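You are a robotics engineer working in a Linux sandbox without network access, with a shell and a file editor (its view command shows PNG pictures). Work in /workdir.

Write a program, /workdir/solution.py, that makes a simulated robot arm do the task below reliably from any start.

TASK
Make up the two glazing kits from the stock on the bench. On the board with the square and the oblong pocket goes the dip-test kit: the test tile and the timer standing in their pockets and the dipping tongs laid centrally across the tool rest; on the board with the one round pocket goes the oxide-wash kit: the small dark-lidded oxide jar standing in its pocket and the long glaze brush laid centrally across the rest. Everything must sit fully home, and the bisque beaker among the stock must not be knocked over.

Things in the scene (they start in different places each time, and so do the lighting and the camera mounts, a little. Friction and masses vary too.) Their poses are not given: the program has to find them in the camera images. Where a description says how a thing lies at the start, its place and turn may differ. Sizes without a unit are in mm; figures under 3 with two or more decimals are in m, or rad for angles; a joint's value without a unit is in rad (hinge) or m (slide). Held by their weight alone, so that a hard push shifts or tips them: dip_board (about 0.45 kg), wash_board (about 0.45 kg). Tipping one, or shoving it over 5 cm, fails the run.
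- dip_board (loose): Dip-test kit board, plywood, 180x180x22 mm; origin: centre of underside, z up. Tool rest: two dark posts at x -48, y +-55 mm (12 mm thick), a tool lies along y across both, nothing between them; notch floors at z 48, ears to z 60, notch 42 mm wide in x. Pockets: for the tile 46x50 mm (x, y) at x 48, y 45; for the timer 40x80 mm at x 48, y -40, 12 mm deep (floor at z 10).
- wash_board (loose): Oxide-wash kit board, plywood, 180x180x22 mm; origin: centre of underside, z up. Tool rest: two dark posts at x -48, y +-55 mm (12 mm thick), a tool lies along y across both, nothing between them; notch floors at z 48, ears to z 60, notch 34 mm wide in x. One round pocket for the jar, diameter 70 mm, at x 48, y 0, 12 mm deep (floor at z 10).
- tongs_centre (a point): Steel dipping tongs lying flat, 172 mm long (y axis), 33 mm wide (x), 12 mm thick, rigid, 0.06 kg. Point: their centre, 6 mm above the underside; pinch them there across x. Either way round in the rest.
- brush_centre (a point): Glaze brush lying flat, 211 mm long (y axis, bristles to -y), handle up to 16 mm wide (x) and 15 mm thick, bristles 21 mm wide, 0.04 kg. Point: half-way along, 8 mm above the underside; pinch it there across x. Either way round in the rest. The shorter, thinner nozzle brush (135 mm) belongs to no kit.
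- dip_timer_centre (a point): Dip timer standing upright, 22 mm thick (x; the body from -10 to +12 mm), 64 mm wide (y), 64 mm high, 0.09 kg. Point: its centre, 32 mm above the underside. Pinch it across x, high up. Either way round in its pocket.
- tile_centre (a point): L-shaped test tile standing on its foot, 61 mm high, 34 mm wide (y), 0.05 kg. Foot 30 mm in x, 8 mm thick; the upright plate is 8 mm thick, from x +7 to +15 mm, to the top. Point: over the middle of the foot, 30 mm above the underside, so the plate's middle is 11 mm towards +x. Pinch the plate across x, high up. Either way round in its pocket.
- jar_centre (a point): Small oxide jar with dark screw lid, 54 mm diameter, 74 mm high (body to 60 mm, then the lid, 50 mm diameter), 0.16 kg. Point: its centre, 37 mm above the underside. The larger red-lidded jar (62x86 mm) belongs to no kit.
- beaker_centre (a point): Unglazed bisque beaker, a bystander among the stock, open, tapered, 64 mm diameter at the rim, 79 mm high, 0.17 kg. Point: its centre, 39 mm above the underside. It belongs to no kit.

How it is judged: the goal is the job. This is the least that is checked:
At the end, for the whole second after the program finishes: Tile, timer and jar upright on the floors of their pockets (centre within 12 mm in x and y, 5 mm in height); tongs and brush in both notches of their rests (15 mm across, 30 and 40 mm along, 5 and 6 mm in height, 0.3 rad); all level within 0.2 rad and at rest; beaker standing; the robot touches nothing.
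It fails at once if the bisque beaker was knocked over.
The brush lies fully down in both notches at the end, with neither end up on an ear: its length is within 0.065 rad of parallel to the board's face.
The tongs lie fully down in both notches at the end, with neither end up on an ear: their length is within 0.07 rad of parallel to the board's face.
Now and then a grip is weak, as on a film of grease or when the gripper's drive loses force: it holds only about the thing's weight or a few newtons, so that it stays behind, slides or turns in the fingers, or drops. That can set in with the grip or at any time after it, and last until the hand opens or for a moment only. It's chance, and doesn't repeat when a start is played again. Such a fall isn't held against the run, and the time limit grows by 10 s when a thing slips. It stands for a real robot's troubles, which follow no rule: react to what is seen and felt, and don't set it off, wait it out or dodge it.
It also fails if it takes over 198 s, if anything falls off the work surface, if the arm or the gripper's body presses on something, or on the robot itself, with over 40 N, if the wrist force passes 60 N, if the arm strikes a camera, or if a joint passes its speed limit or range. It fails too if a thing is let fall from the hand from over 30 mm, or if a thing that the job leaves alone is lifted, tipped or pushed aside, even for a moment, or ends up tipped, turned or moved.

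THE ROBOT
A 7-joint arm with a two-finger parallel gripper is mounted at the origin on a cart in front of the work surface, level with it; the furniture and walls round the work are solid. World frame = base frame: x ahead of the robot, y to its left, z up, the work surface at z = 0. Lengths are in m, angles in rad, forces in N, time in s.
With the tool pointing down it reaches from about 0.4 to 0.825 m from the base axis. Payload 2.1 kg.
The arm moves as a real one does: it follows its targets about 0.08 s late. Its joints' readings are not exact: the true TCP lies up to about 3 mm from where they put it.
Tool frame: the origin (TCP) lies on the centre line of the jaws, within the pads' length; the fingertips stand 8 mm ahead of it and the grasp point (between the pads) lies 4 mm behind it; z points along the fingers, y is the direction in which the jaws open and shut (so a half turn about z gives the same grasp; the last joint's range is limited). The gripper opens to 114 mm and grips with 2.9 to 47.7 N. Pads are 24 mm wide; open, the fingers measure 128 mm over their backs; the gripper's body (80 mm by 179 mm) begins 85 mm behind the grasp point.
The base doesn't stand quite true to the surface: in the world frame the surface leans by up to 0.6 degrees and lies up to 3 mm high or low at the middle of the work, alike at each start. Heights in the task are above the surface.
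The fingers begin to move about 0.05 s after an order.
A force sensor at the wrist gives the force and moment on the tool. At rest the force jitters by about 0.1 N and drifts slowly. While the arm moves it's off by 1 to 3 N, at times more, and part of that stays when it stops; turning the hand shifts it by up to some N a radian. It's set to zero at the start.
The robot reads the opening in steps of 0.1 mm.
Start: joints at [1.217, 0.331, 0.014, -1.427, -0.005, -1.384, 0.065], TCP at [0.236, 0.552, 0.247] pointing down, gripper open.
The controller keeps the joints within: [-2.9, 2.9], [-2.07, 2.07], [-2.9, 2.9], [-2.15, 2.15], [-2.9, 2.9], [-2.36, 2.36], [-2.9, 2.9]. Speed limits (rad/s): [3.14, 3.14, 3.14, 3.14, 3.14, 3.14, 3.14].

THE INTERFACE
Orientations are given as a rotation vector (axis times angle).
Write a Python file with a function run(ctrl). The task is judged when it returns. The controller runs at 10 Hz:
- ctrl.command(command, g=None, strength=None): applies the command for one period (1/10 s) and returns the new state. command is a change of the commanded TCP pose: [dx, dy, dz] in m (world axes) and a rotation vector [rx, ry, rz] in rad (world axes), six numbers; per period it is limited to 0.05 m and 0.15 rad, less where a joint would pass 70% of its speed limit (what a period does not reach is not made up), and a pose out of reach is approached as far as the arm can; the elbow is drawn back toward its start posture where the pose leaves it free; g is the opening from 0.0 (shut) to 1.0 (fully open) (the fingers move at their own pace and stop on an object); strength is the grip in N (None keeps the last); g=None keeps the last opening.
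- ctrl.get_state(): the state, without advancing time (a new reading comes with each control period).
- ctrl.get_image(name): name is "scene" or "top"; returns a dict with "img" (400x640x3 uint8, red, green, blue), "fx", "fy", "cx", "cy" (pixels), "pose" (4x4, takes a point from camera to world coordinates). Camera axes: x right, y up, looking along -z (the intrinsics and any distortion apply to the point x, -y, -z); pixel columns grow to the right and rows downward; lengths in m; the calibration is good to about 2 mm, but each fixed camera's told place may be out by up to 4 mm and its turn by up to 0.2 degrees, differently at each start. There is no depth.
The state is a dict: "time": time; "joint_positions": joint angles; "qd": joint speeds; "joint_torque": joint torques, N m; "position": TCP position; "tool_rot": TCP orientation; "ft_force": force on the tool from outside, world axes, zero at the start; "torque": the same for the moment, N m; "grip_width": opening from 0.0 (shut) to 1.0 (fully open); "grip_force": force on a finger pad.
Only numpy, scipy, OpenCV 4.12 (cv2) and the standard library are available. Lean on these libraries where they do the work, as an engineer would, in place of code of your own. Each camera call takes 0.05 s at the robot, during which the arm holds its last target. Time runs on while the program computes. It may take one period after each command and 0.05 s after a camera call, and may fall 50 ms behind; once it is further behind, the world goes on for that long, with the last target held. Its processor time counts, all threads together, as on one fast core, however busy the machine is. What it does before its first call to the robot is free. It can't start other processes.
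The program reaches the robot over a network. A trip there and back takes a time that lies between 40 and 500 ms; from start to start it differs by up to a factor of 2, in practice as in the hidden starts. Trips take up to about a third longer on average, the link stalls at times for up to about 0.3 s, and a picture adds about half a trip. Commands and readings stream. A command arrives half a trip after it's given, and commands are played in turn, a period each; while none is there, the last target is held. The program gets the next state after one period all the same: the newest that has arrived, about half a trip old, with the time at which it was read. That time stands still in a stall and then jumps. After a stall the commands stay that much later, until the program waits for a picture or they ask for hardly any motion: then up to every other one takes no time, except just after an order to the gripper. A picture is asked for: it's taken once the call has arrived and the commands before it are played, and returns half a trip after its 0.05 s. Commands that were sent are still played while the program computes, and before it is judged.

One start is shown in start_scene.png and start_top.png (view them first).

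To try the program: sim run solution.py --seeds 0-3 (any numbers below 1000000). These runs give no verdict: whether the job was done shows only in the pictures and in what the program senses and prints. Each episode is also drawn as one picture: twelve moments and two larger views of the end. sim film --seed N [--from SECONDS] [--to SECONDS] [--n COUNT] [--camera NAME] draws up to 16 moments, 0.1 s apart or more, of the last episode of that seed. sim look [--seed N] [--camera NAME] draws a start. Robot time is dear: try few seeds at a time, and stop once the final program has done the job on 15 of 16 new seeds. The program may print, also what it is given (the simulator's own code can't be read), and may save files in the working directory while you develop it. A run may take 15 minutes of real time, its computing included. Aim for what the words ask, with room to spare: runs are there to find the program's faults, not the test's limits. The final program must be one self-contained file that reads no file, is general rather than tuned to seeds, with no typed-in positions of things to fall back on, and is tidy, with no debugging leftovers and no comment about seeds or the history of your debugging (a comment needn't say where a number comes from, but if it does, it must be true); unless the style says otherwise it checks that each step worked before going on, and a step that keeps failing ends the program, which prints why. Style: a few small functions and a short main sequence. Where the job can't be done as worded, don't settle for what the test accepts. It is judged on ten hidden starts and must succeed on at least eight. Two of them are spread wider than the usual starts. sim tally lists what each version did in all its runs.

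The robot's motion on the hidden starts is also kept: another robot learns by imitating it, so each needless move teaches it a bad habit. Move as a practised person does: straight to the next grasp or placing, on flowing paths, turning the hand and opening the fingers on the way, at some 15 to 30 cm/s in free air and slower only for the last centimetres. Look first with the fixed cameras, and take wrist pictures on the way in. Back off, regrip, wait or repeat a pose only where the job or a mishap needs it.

View /workdir/start_scene.png

View /workdir/start_top.png

```bash
cd /workdir; ls -la; sim --help; sim run --help; sim look --help; sim film --help; nproc; python -V
```

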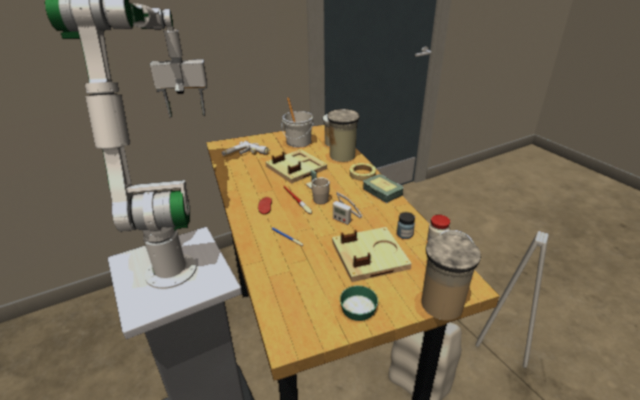

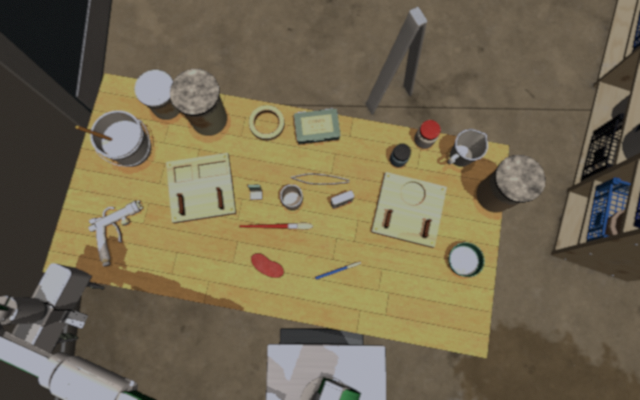

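```text
total 576
drwxr-xr-x  3 agent agent   4096 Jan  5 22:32 .
drwxr-xr-x 23 root  root    4096 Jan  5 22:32 ..
drwxr-xr-x  2 agent agent   4096 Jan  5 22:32 pics
-rw-r--r--  1 agent agent 272374 Jan  1  1970 start_scene.png
-rw-r--r--  1 agent agent 299828 Jan  1  1970 start_top.png
usage: sim [-h] {run,look,film,tally} ...

positional arguments:
  {run,look,film,tally}

options:
  -h, --help            show this help message and exit
usage: sim run [-h] [--seeds SEEDS] [--film] program

positional arguments:
  program

options:
  -h, --help     show this help message and exit
  --seeds SEEDS
  --film
usage: sim look [-h] [--seed SEED] [--camera CAMERA]

options:
  -h, --help       show this help message and exit
  --seed SEED
  --camera CAMERA
usage: sim film [-h] [--seed SEED] [--from START] [--to STOP] [--n N]
                [--camera CAMERA]

options:
  -h, --help       show this help message and exit
  --seed SEED
  --from START
  --to STOP
  --n N
  --camera CAMERA
4
Python 3.13.15
```

```bash
cd /workdir; sim look --seed 1; sim look --seed 2 --camera top; ls -la pics; sim tally; python -c "
import cv2,glob
for f in glob.glob('pics/*'): print(f,cv2.imread(f).shape)"; pip list 2>/dev/null
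```

```text
picture: /workdir/pics/look_1.png
picture: /workdir/pics/look_2.png
total 568
drwxr-xr-x 2 agent agent   4096 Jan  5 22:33 .
drwxr-xr-x 3 agent agent   4096 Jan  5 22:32 ..
-rw-r--r-- 1 agent agent 267879 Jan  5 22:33 look_1.png
-rw-r--r-- 1 agent agent 303063 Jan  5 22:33 look_2.png
no runs yet
pics/look_1.png (400, 640, 3)
pics/look_2.png (400, 640, 3)
```

```bash
cd /workdir; mkdir -p look; time (for s in $(seq 0 23); do for c in top scene; do sim look --seed $s --camera $c >/dev/null; cp pics/look_$s.png look/${c}_$s.png; done; done)
python -c "
import cv2,numpy as np
for c in ['top','scene']:
  for k in range(2):
    im=[cv2.imread(f'look/{c}_{s+12*k}.png') for s in range(12)]
    cv2.imwrite(f'm_{c}{k}.png',np.vstack([np.hstack(im[i*3:i*3+3]) for i in range(4)]))
"
```

View /workdir/m_top0.png

View /workdir/m_scene0.png

View /workdir/m_top1.png

```text
cp: cannot stat 'pics/look_0.png': No such file or directory
cp: cannot stat 'pics/look_0.png': No such file or directory

real	1m33.952s
user	0m1.437s
sys	0m0.367s
[ WARN:0@0.009] global loadsave.cpp:275 findDecoder imread_('look/top_0.png'): can't open/read file: check file path/integrity
Traceback (most recent call last):
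  File "<string>", line 6, in <module>
    cv2.imwrite(f'm_{c}{k}.png',np.vstack([np.hstack(im[i*3:i*3+3]) for i in range(4)]))
                                           ~~~~~~~~~^^^^^^^^^^^^^^^
ValueError: all the input arrays must have same number of dimensions, but the array at index 0 has 1 dimension(s) and the array at index 1 has 3 dimension(s)
```

```text
The path /workdir/m_top0.png does not exist. Please provide a valid path.
```

```text
The path /workdir/m_scene0.png does not exist. Please provide a valid path.
```

```text
The path /workdir/m_top1.png does not exist. Please provide a valid path.
```

```bash
cd /workdir; ls pics; sim look --seed 0; cp start_top.png look/top_0.png; cp start_scene.png look/scene_0.png
python -c "
import cv2,numpy as np
for c in ['top','scene']:
  for k in range(2):
    im=[cv2.imread(f'look/{c}_{s+12*k}.png') for s in range(12)]
    cv2.imwrite(f'm_{c}{k}.png',np.vstack([np.hstack(im[i*3:i*3+3]) for i in range(4)]))
"
```

View /workdir/m_top0.png

View /workdir/m_scene0.png

View /workdir/m_top1.png

```text
look_1.png
look_10.png
look_11.png
look_12.png
look_13.png
look_14.png
look_15.png
look_16.png
look_17.png
look_18.png
look_19.png
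look_2.png
look_20.png
look_21.png
look_22.png
look_23.png
look_24.png
look_25.png
look_26.png
look_27.png
look_28.png
look_29.png
look_3.png
look_30.png
look_31.png
look_32.png
look_33.png
look_34.png
look_35.png
look_36.png
look_37.png
look_38.png
look_39.png
look_4.png
look_40.png
look_41.png
look_42.png
look_43.png
look_44.png
look_45.png
look_46.png
look_47.png
look_48.png
look_49.png
look_5.png
look_50.png
look_6.png
look_7.png
look_8.png
look_9.png
picture: /workdir/pics/look_51.png
```

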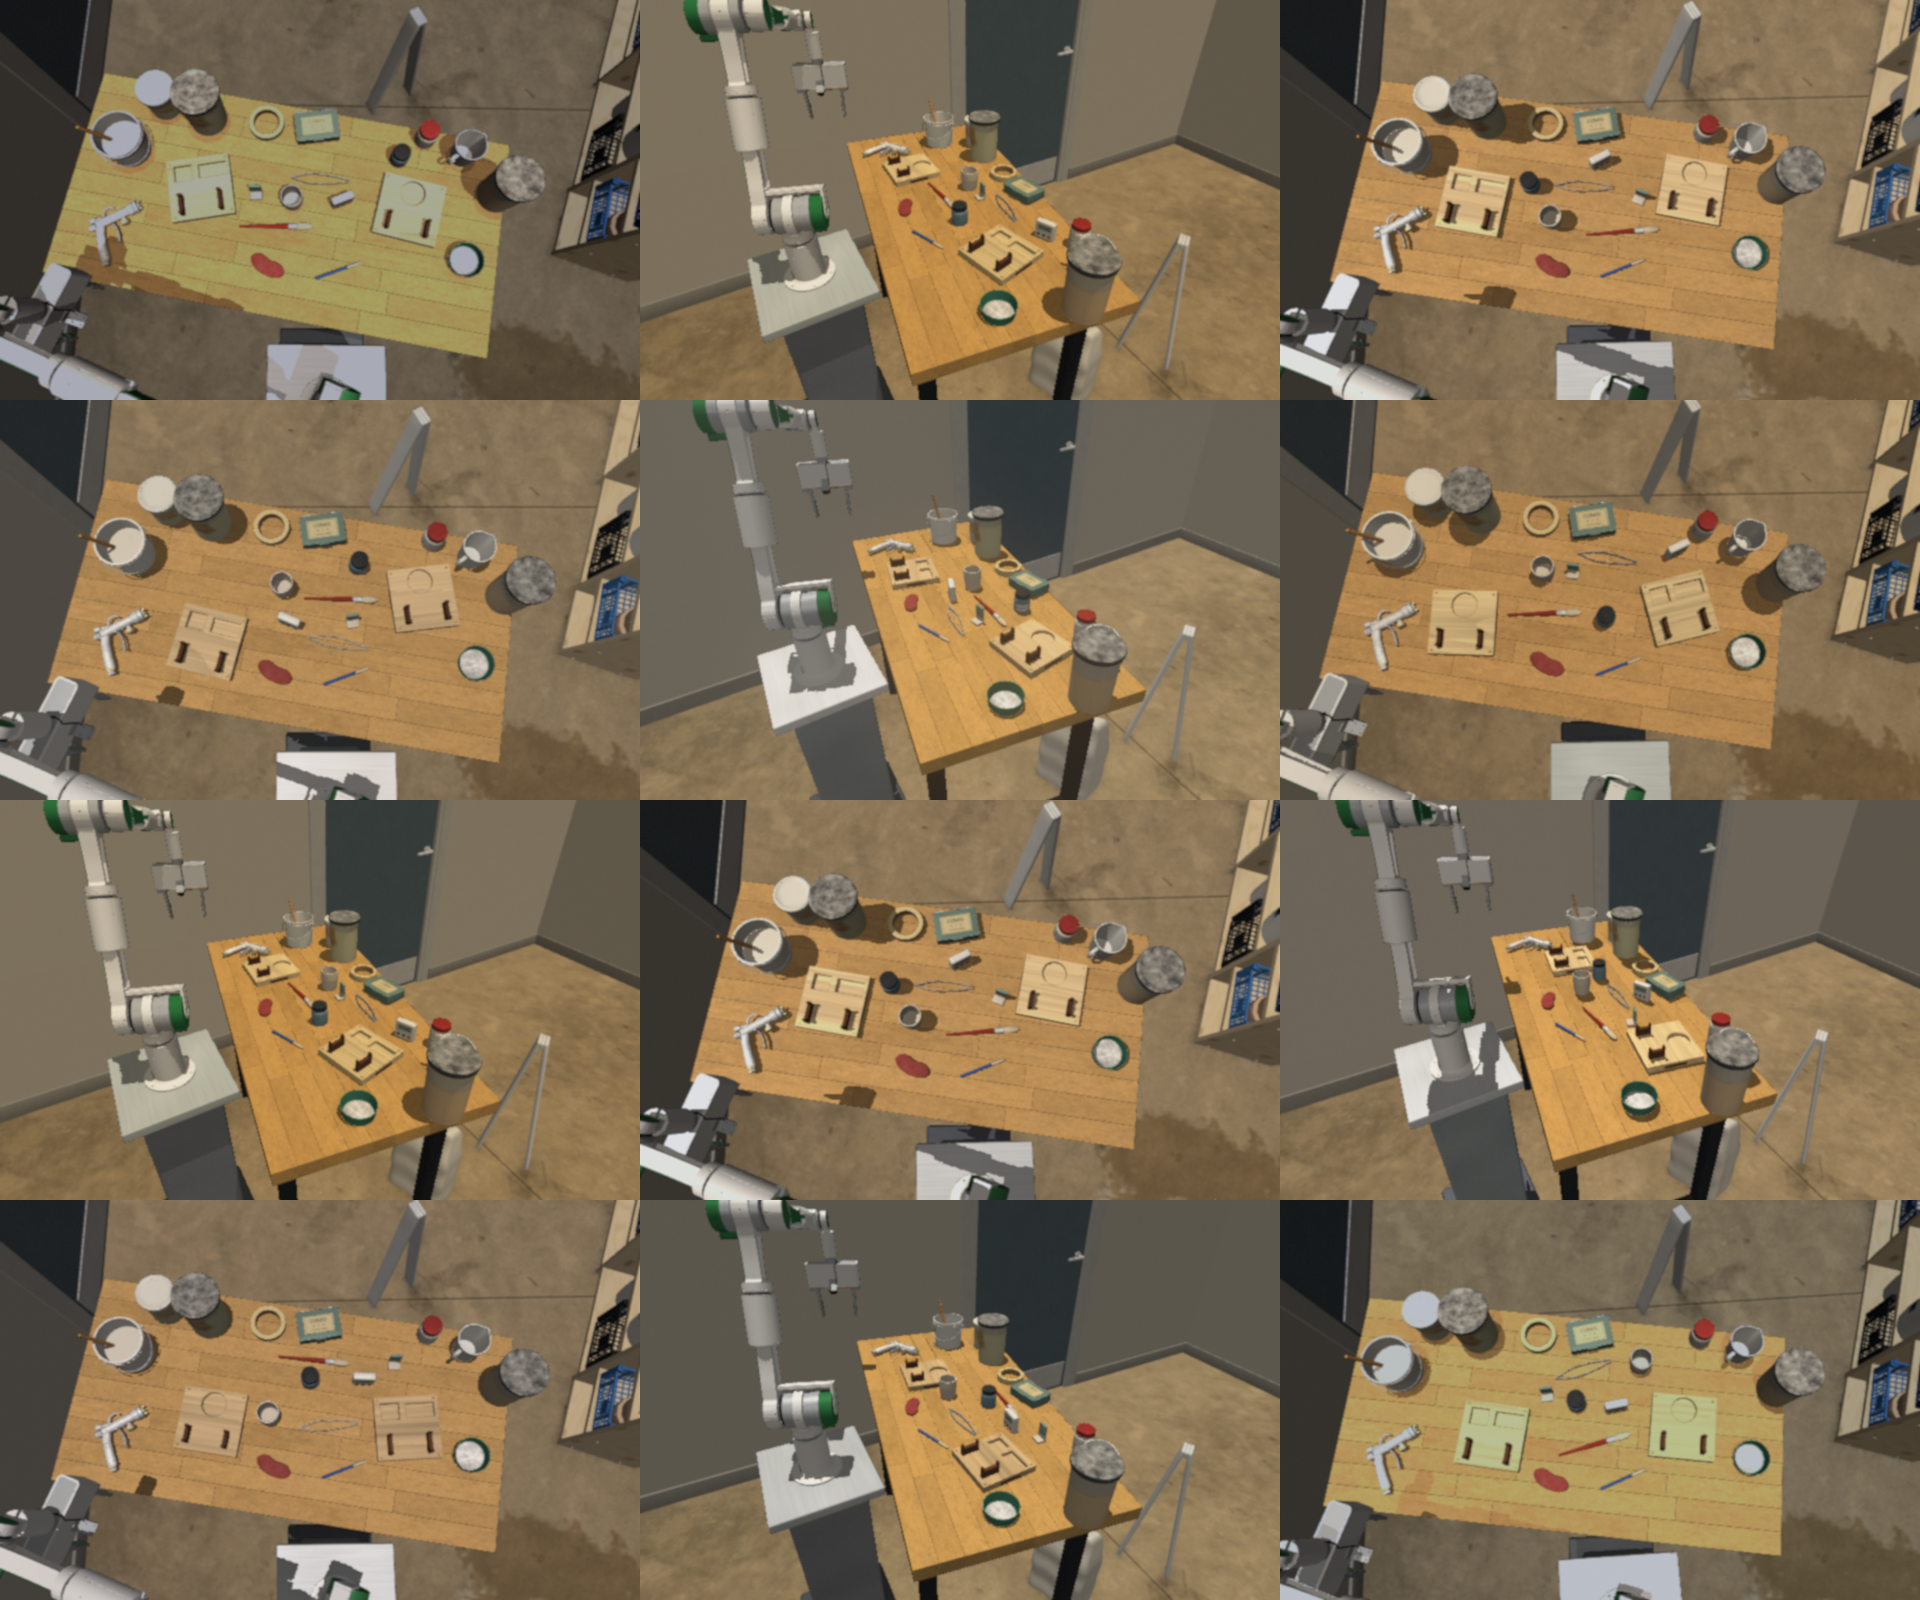

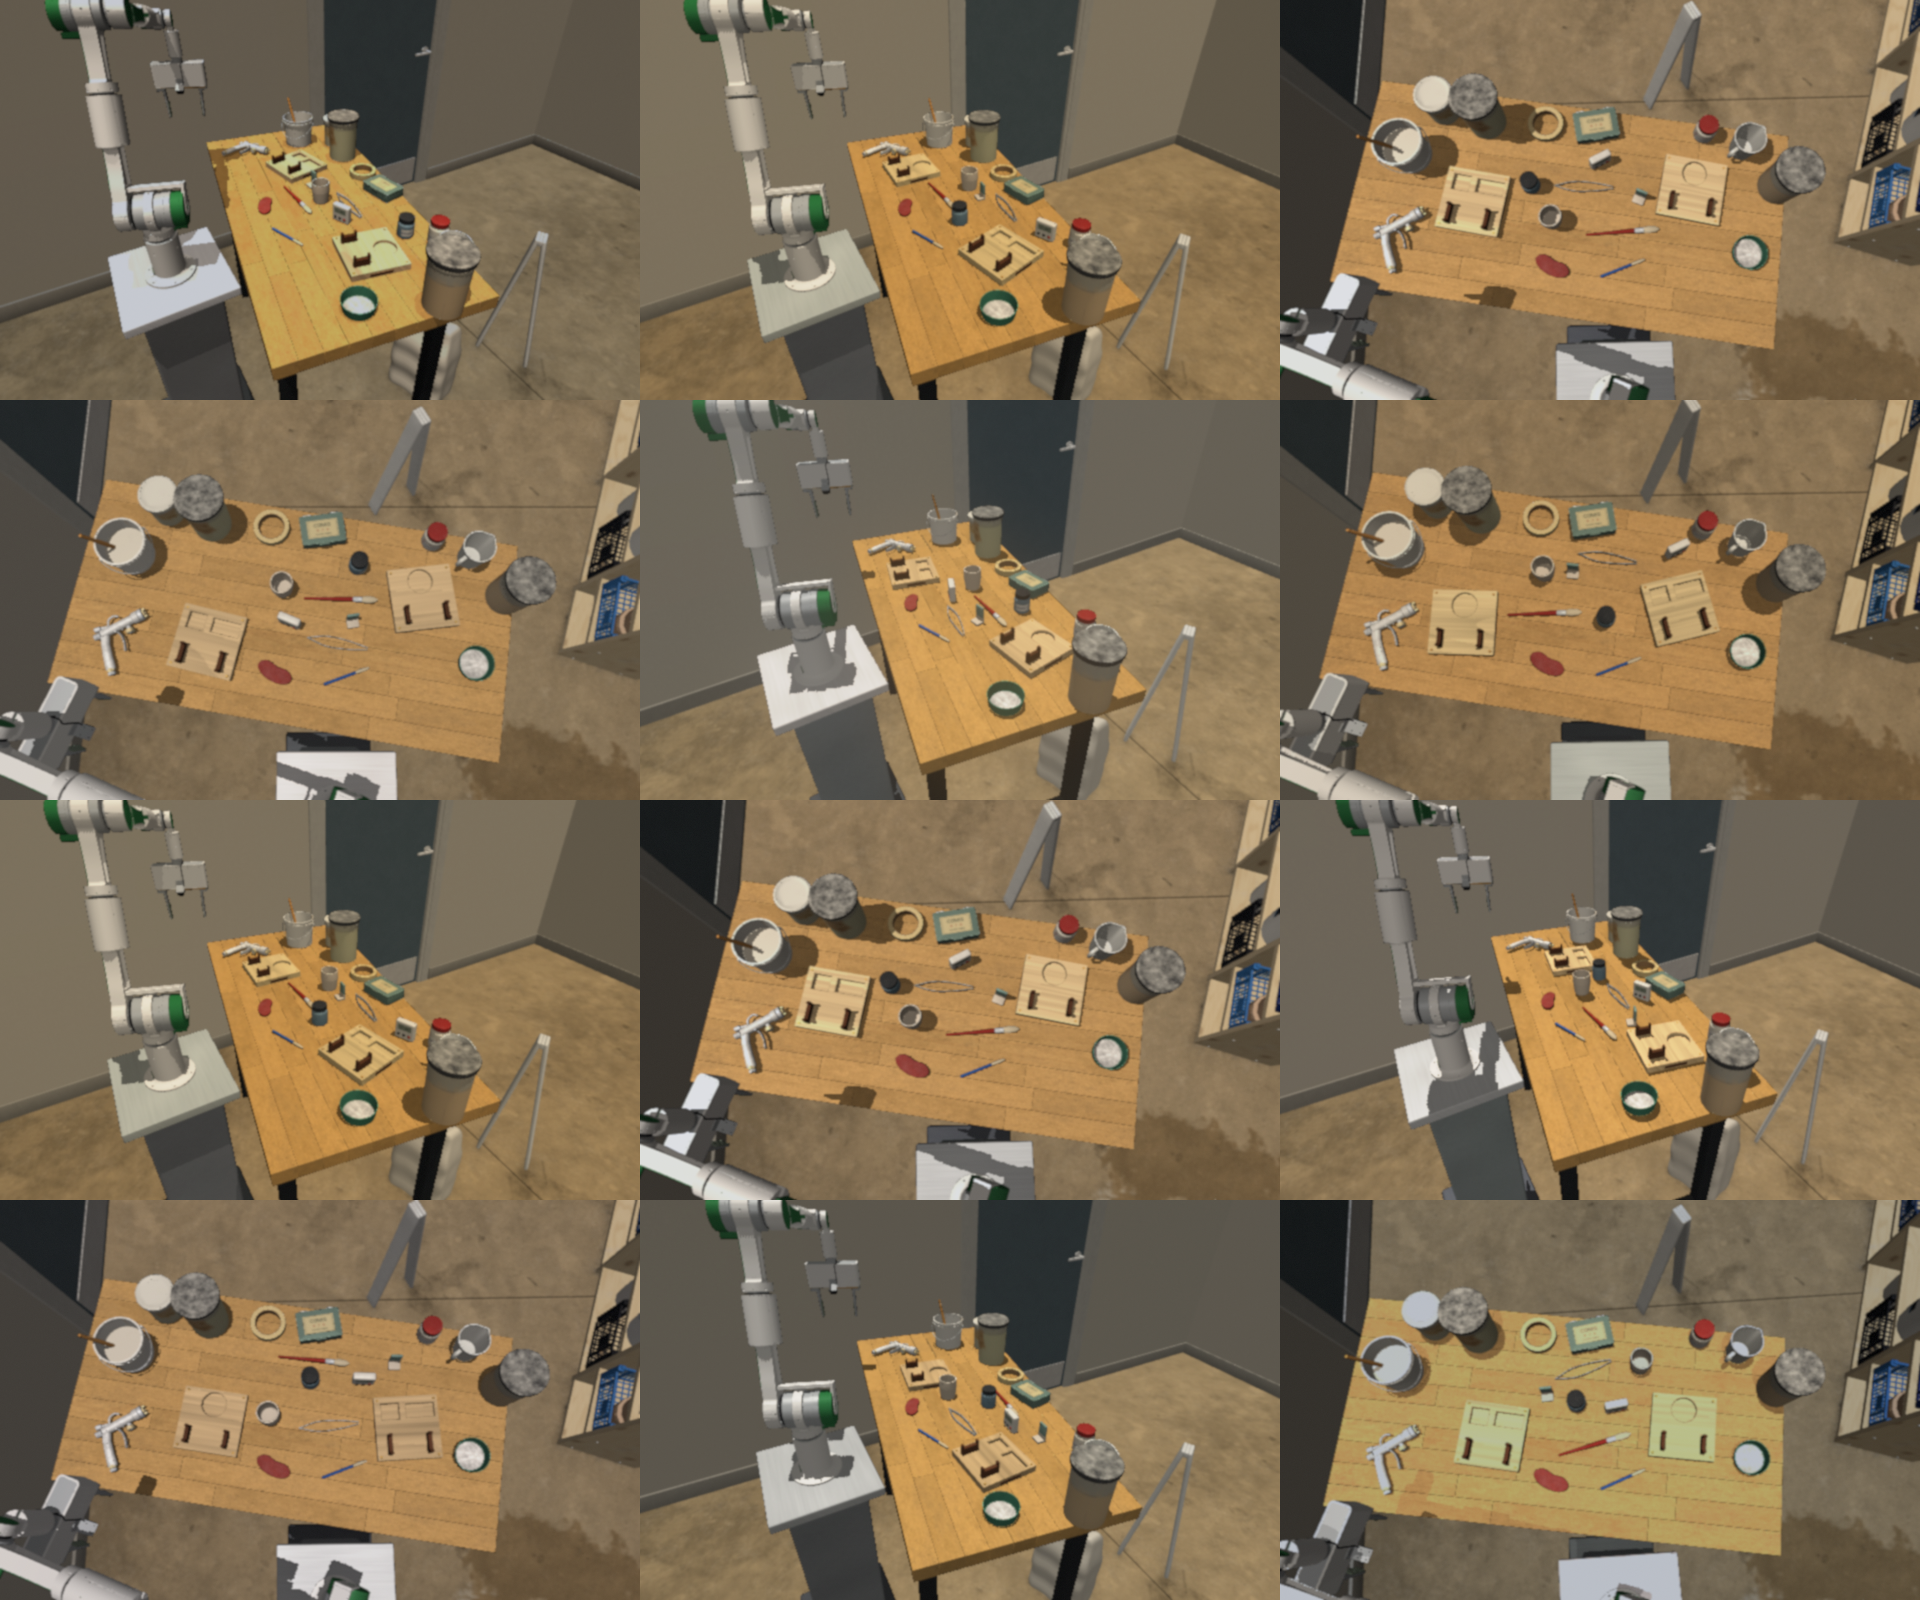

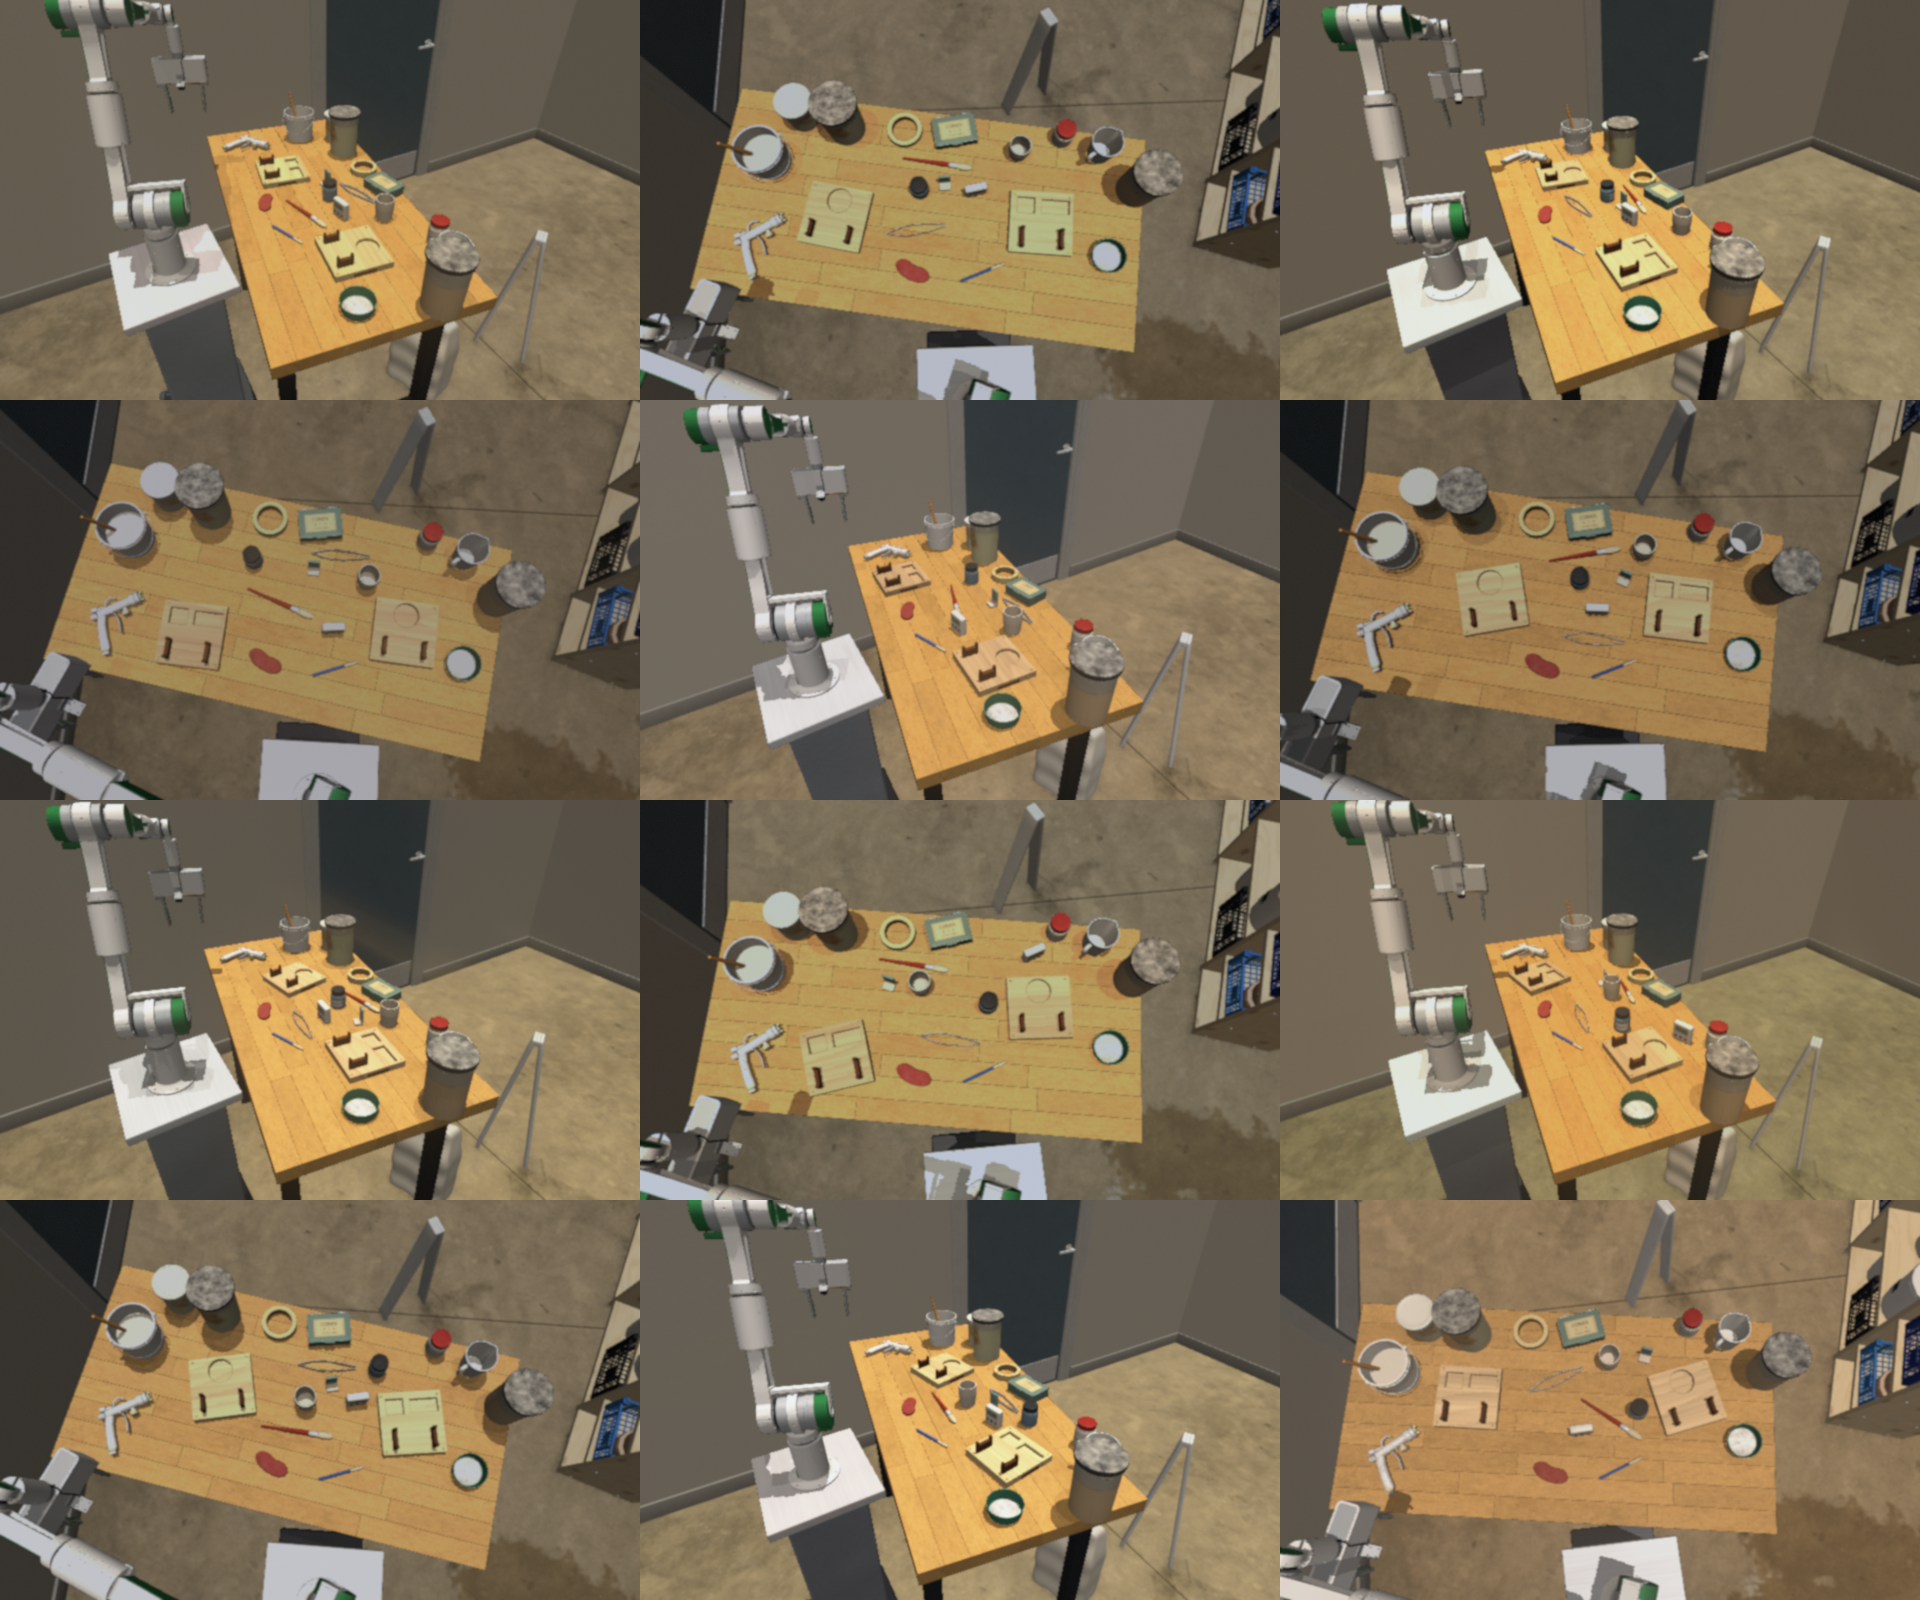

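```bash
cd /workdir; for s in $(seq 0 23); do cp pics/look_$((3+2*s)).png look/top_$s.png; cp pics/look_$((4+2*s)).png look/scene_$s.png; done
mkdir -p cap; cat > cap.py <<'E'
import pickle, os, numpy as np, time
def run(ctrl):
    s=ctrl.get_state(); print(s)
    d={}
    for k in range(2):
      for n in ['top','scene']:
        d[n,k]=ctrl.get_image(n); print(ctrl.get_state()['time'])
    for n in ['top','scene']: print({k:v for k,v in d[n,0].items() if k!='img'})
    pickle.dump(d,open('/workdir/cap/%d.pkl'%time.time_ns(),'wb'))
E
time sim run cap.py --seeds 0-3; ls cap
```

```text
seed 0: ran (2.66 s)
  peaks (forces smoothed over 0.04 s; joint_speed as a share of its limit): {'wrist_N': 0.22, 'joint_speed': 0.0}
  printed:
    {'time': 0.0, 'joint_positions': array([ 1.21826877,  0.33475181,  0.01730313, -1.43143646, -0.00457651,
           -1.38029746,  0.06674453]), 'qd': array([ 0.00210033,  0.00259072, -0.00165542, -0.00415019,  0.00374654,
            0.0026272 ,  0.00068893]), 'joint_torque': array([-8.98155971e-02, -1.93330648e+01, -9.84242707e-01,  1.00224528e+01,
           -5.82130943e-01, -2.48390894e-02,  1.20272166e-02]), 'position': array([0.23387596, 0.5522458 , 0.24206926]), 'tool_rot': array([ 2.61859775,  1.73205939, -0.00718473]), 'ft_force': array([0., 0., 0.]), 'torque': array([-0.00423302, -0.00273807, -0.00636713]), 'grip_force': 0.0, 'grip_width': 1.0003346838118725}
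    0.25
    0.5917
    0.925
    1.2583
    {'fx': 478.6110137380279, 'fy': 478.6110137380279, 'cx': 315.24975895913815, 'cy': 205.4338274696538, 'pose': array([[-2.80611426e-03,  9.77451047e-01, -2.11143496e-01,
             2.64885183e-01],
           [-9.99995391e-01, -2.98762707e-03, -5.40664895e-04,
             5.42220837e-02],
           [-1.15929149e-03,  2.11141005e-01,  9.77454926e-01,
             1.34222899e+00],
           [ 0.00000000e+00,  0.00000000e+00,  0.00000000e+00,
             1.00000000e+00]])}
    {'fx': 412.3344387889288, 'fy': 412.3344387889288, 'cx': 328.89272396365214, 'cy': 196.88479967739815, 'pose': array([[ 0.86402258,  0.29593681, -0.40729152, -0.05036002],
           [-0.50256114,  0.45885105, -0.73272643, -0.99436526],
           [-0.02995458,  0.83778107,  0.54518401,  0.81702887],
           [ 0.        ,  0.        ,  0.        ,  1.        ]])}
seed 1: ran (2.44 s)
  peaks (forces smoothed over 0.04 s; joint_speed as a share of its limit): {'wrist_N': 0.22, 'joint_speed': 0.0}
  printed:
    {'time': 0.0, 'joint_positions': array([ 1.21827564,  0.3347581 ,  0.01729355, -1.4314433 , -0.00457457,
           -1.38027929,  0.06673095]), 'qd': array([ 0.00252672,  0.0036736 ,  0.00390767, -0.00162768,  0.00411255,
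            0.0004139 ,  0.00152431]), 'joint_torque': array([-8.80542102e-02, -1.93199584e+01, -9.77941987e-01,  1.00380544e+01,
           -5.70455936e-01, -1.98053170e-02,  1.18220057e-02]), 'position': array([0.23387735, 0.55224812, 0.24206268]), 'tool_rot': array([ 2.61859   ,  1.73207504, -0.00717746]), 'ft_force': array([0., 0., 0.]), 'torque': array([ 0.00628315, -0.01437555,  0.00425315]), 'grip_force': 0.0, 'grip_width': 1.0003346838118725}
    0.2083
    0.5
    0.7833
    1.0667
    {'fx': 478.6110137380279, 'fy': 478.6110137380279, 'cx': 315.24975895913815, 'cy': 205.4338274696538, 'pose': array([[-0.01903985,  0.98217751, -0.18698881,  0.26712642],
           [-0.99981651, -0.01830986,  0.00563039,  0.0427835 ],
           [ 0.00210631,  0.1870617 ,  0.98234591,  1.33929922],
           [ 0.        ,  0.        ,  0.        ,  1.        ]])}
    {'fx': 412.3344387889288, 'fy': 412.3344387889288, 'cx': 328.89272396365214, 'cy': 196.88479967739815, 'pose': array([[ 0.86596388,  0.27647522, -0.41673494, -0.0350407 ],
           [-0.50007185,  0.46888388, -0.72806322, -0.9765756 ],
           [-0.00589114,  0.83887387,  0.54429398,  0.82161115],
           [ 0.        ,  0.        ,  0.        ,  1.        ]])}
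seed 2: ran (2.6 s)
  peaks (forces smoothed over 0.04 s; joint_speed as a share of its limit): {'wrist_N': 0.22, 'joint_speed': 0.0}
  printed:
    {'time': 0.0, 'joint_positions': array([ 1.21828488,  0.33475834,  0.01729797, -1.4314371 , -0.00458204,
           -1.38027378,  0.06673553]), 'qd': array([ 0.00683385,  0.00483699,  0.00250686, -0.00627594,  0.0037526 ,
           -0.00107391,  0.00062297]), 'joint_torque': array([-9.00520414e-02, -1.93319886e+01, -9.97530525e-01,  1.00223098e+01,
           -5.78540308e-01, -2.39495773e-02, -2.14941765e-03]), 'position': array([0.23387387, 0.55225493, 0.24206539]), 'tool_rot': array([ 2.61858305,  1.73208972, -0.00715748]), 'ft_force': array([0., 0., 0.]), 'torque': array([ 0.00158239,  0.00825543, -0.00449621]), 'grip_force': 0.0, 'grip_width': 1.0003346838118725}
    0.2333
    0.5583
    0.8833
    1.2083
    {'fx': 478.6110137380279, 'fy': 478.6110137380279, 'cx': 315.24975895913815, 'cy': 205.4338274696538, 'pose': array([[-0.02425639,  0.97845182, -0.20504552,  0.25172325],
           [-0.99965804, -0.02574372, -0.00458867,  0.03615154],
           [-0.00976843,  0.2048641 ,  0.97874168,  1.36596319],
           [ 0.        ,  0.        ,  0.        ,  1.        ]])}
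    {'fx': 412.3344387889288, 'fy': 412.3344387889288, 'cx': 328.89272396365214, 'cy': 196.88479967739815, 'pose': array([[ 0.87016526,  0.27030801, -0.41200244, -0.05435304],
           [-0.49275876,  0.47921802, -0.72631873, -0.99630204],
           [ 0.00110922,  0.83503513,  0.55019551,  0.82761112],
           [ 0.        ,  0.        ,  0.        ,  1.        ]])}
seed 3: ran (2.34 s)
  peaks (forces smoothed over 0.04 s; joint_speed as a share of its limit): {'wrist_N': 0.22, 'joint_speed': 0.0}
  printed:
    {'time': 0.0, 'joint_positions': array([ 1.21827822,  0.3347571 ,  0.01729111, -1.43143788, -0.00456532,
           -1.38028291,  0.06673769]), 'qd': array([ 0.00531181,  0.00541247,  0.00018402, -0.00559704,  0.00233993,
           -0.00357357,  0.00024272]), 'joint_torque': array([-7.67456381e-02, -1.93263917e+01, -9.90687822e-01,  1.00103403e+01,
           -5.78881050e-01, -1.63422990e-02,  1.45573656e-02]), 'position': array([0.23387461, 0.55224996, 0.24206543]), 'tool_rot': array([ 2.61860402,  1.73206875, -0.00718184]), 'ft_force': array([0., 0., 0.]), 'torque': array([-0.00418171, -0.00581333, -0.00888959]), 'grip_force': 0.0, 'grip_width': 1.0003346838118725}
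    0.1917
    0.45
    0.7083
    0.975
    {'fx': 478.6110137380279, 'fy': 478.6110137380279, 'cx': 315.24975895913815, 'cy': 205.4338274696538, 'pose': array([[-0.01236146,  0.98095137, -0.19385976,  0.26719253],
           [-0.99988497, -0.01383045, -0.00622594,  0.03561213],
           [-0.00878851,  0.1937605 ,  0.9810095 ,  1.3612553 ],
           [ 0.        ,  0.        ,  0.        ,  1.        ]])}
    {'fx': 412.3344387889288, 'fy': 412.3344387889288, 'cx': 328.89272396365214, 'cy': 196.88479967739815, 'pose': array([[ 0.88134368,  0.24330664, -0.40501259, -0.04543874],
           [-0.47211204,  0.48713618, -0.73471666, -0.98508747],
           [ 0.01853485,  0.8387492 ,  0.54420238,  0.83173109],
           [ 0.        ,  0.        ,  0.        ,  1.        ]])}
4 run
1799188556424115622.pkl
1799188556596029035.pkl
1799188556859724474.pkl
1799188557159478978.pkl

real	0m7.466s
user	0m0.023s
sys	0m0.007s
```

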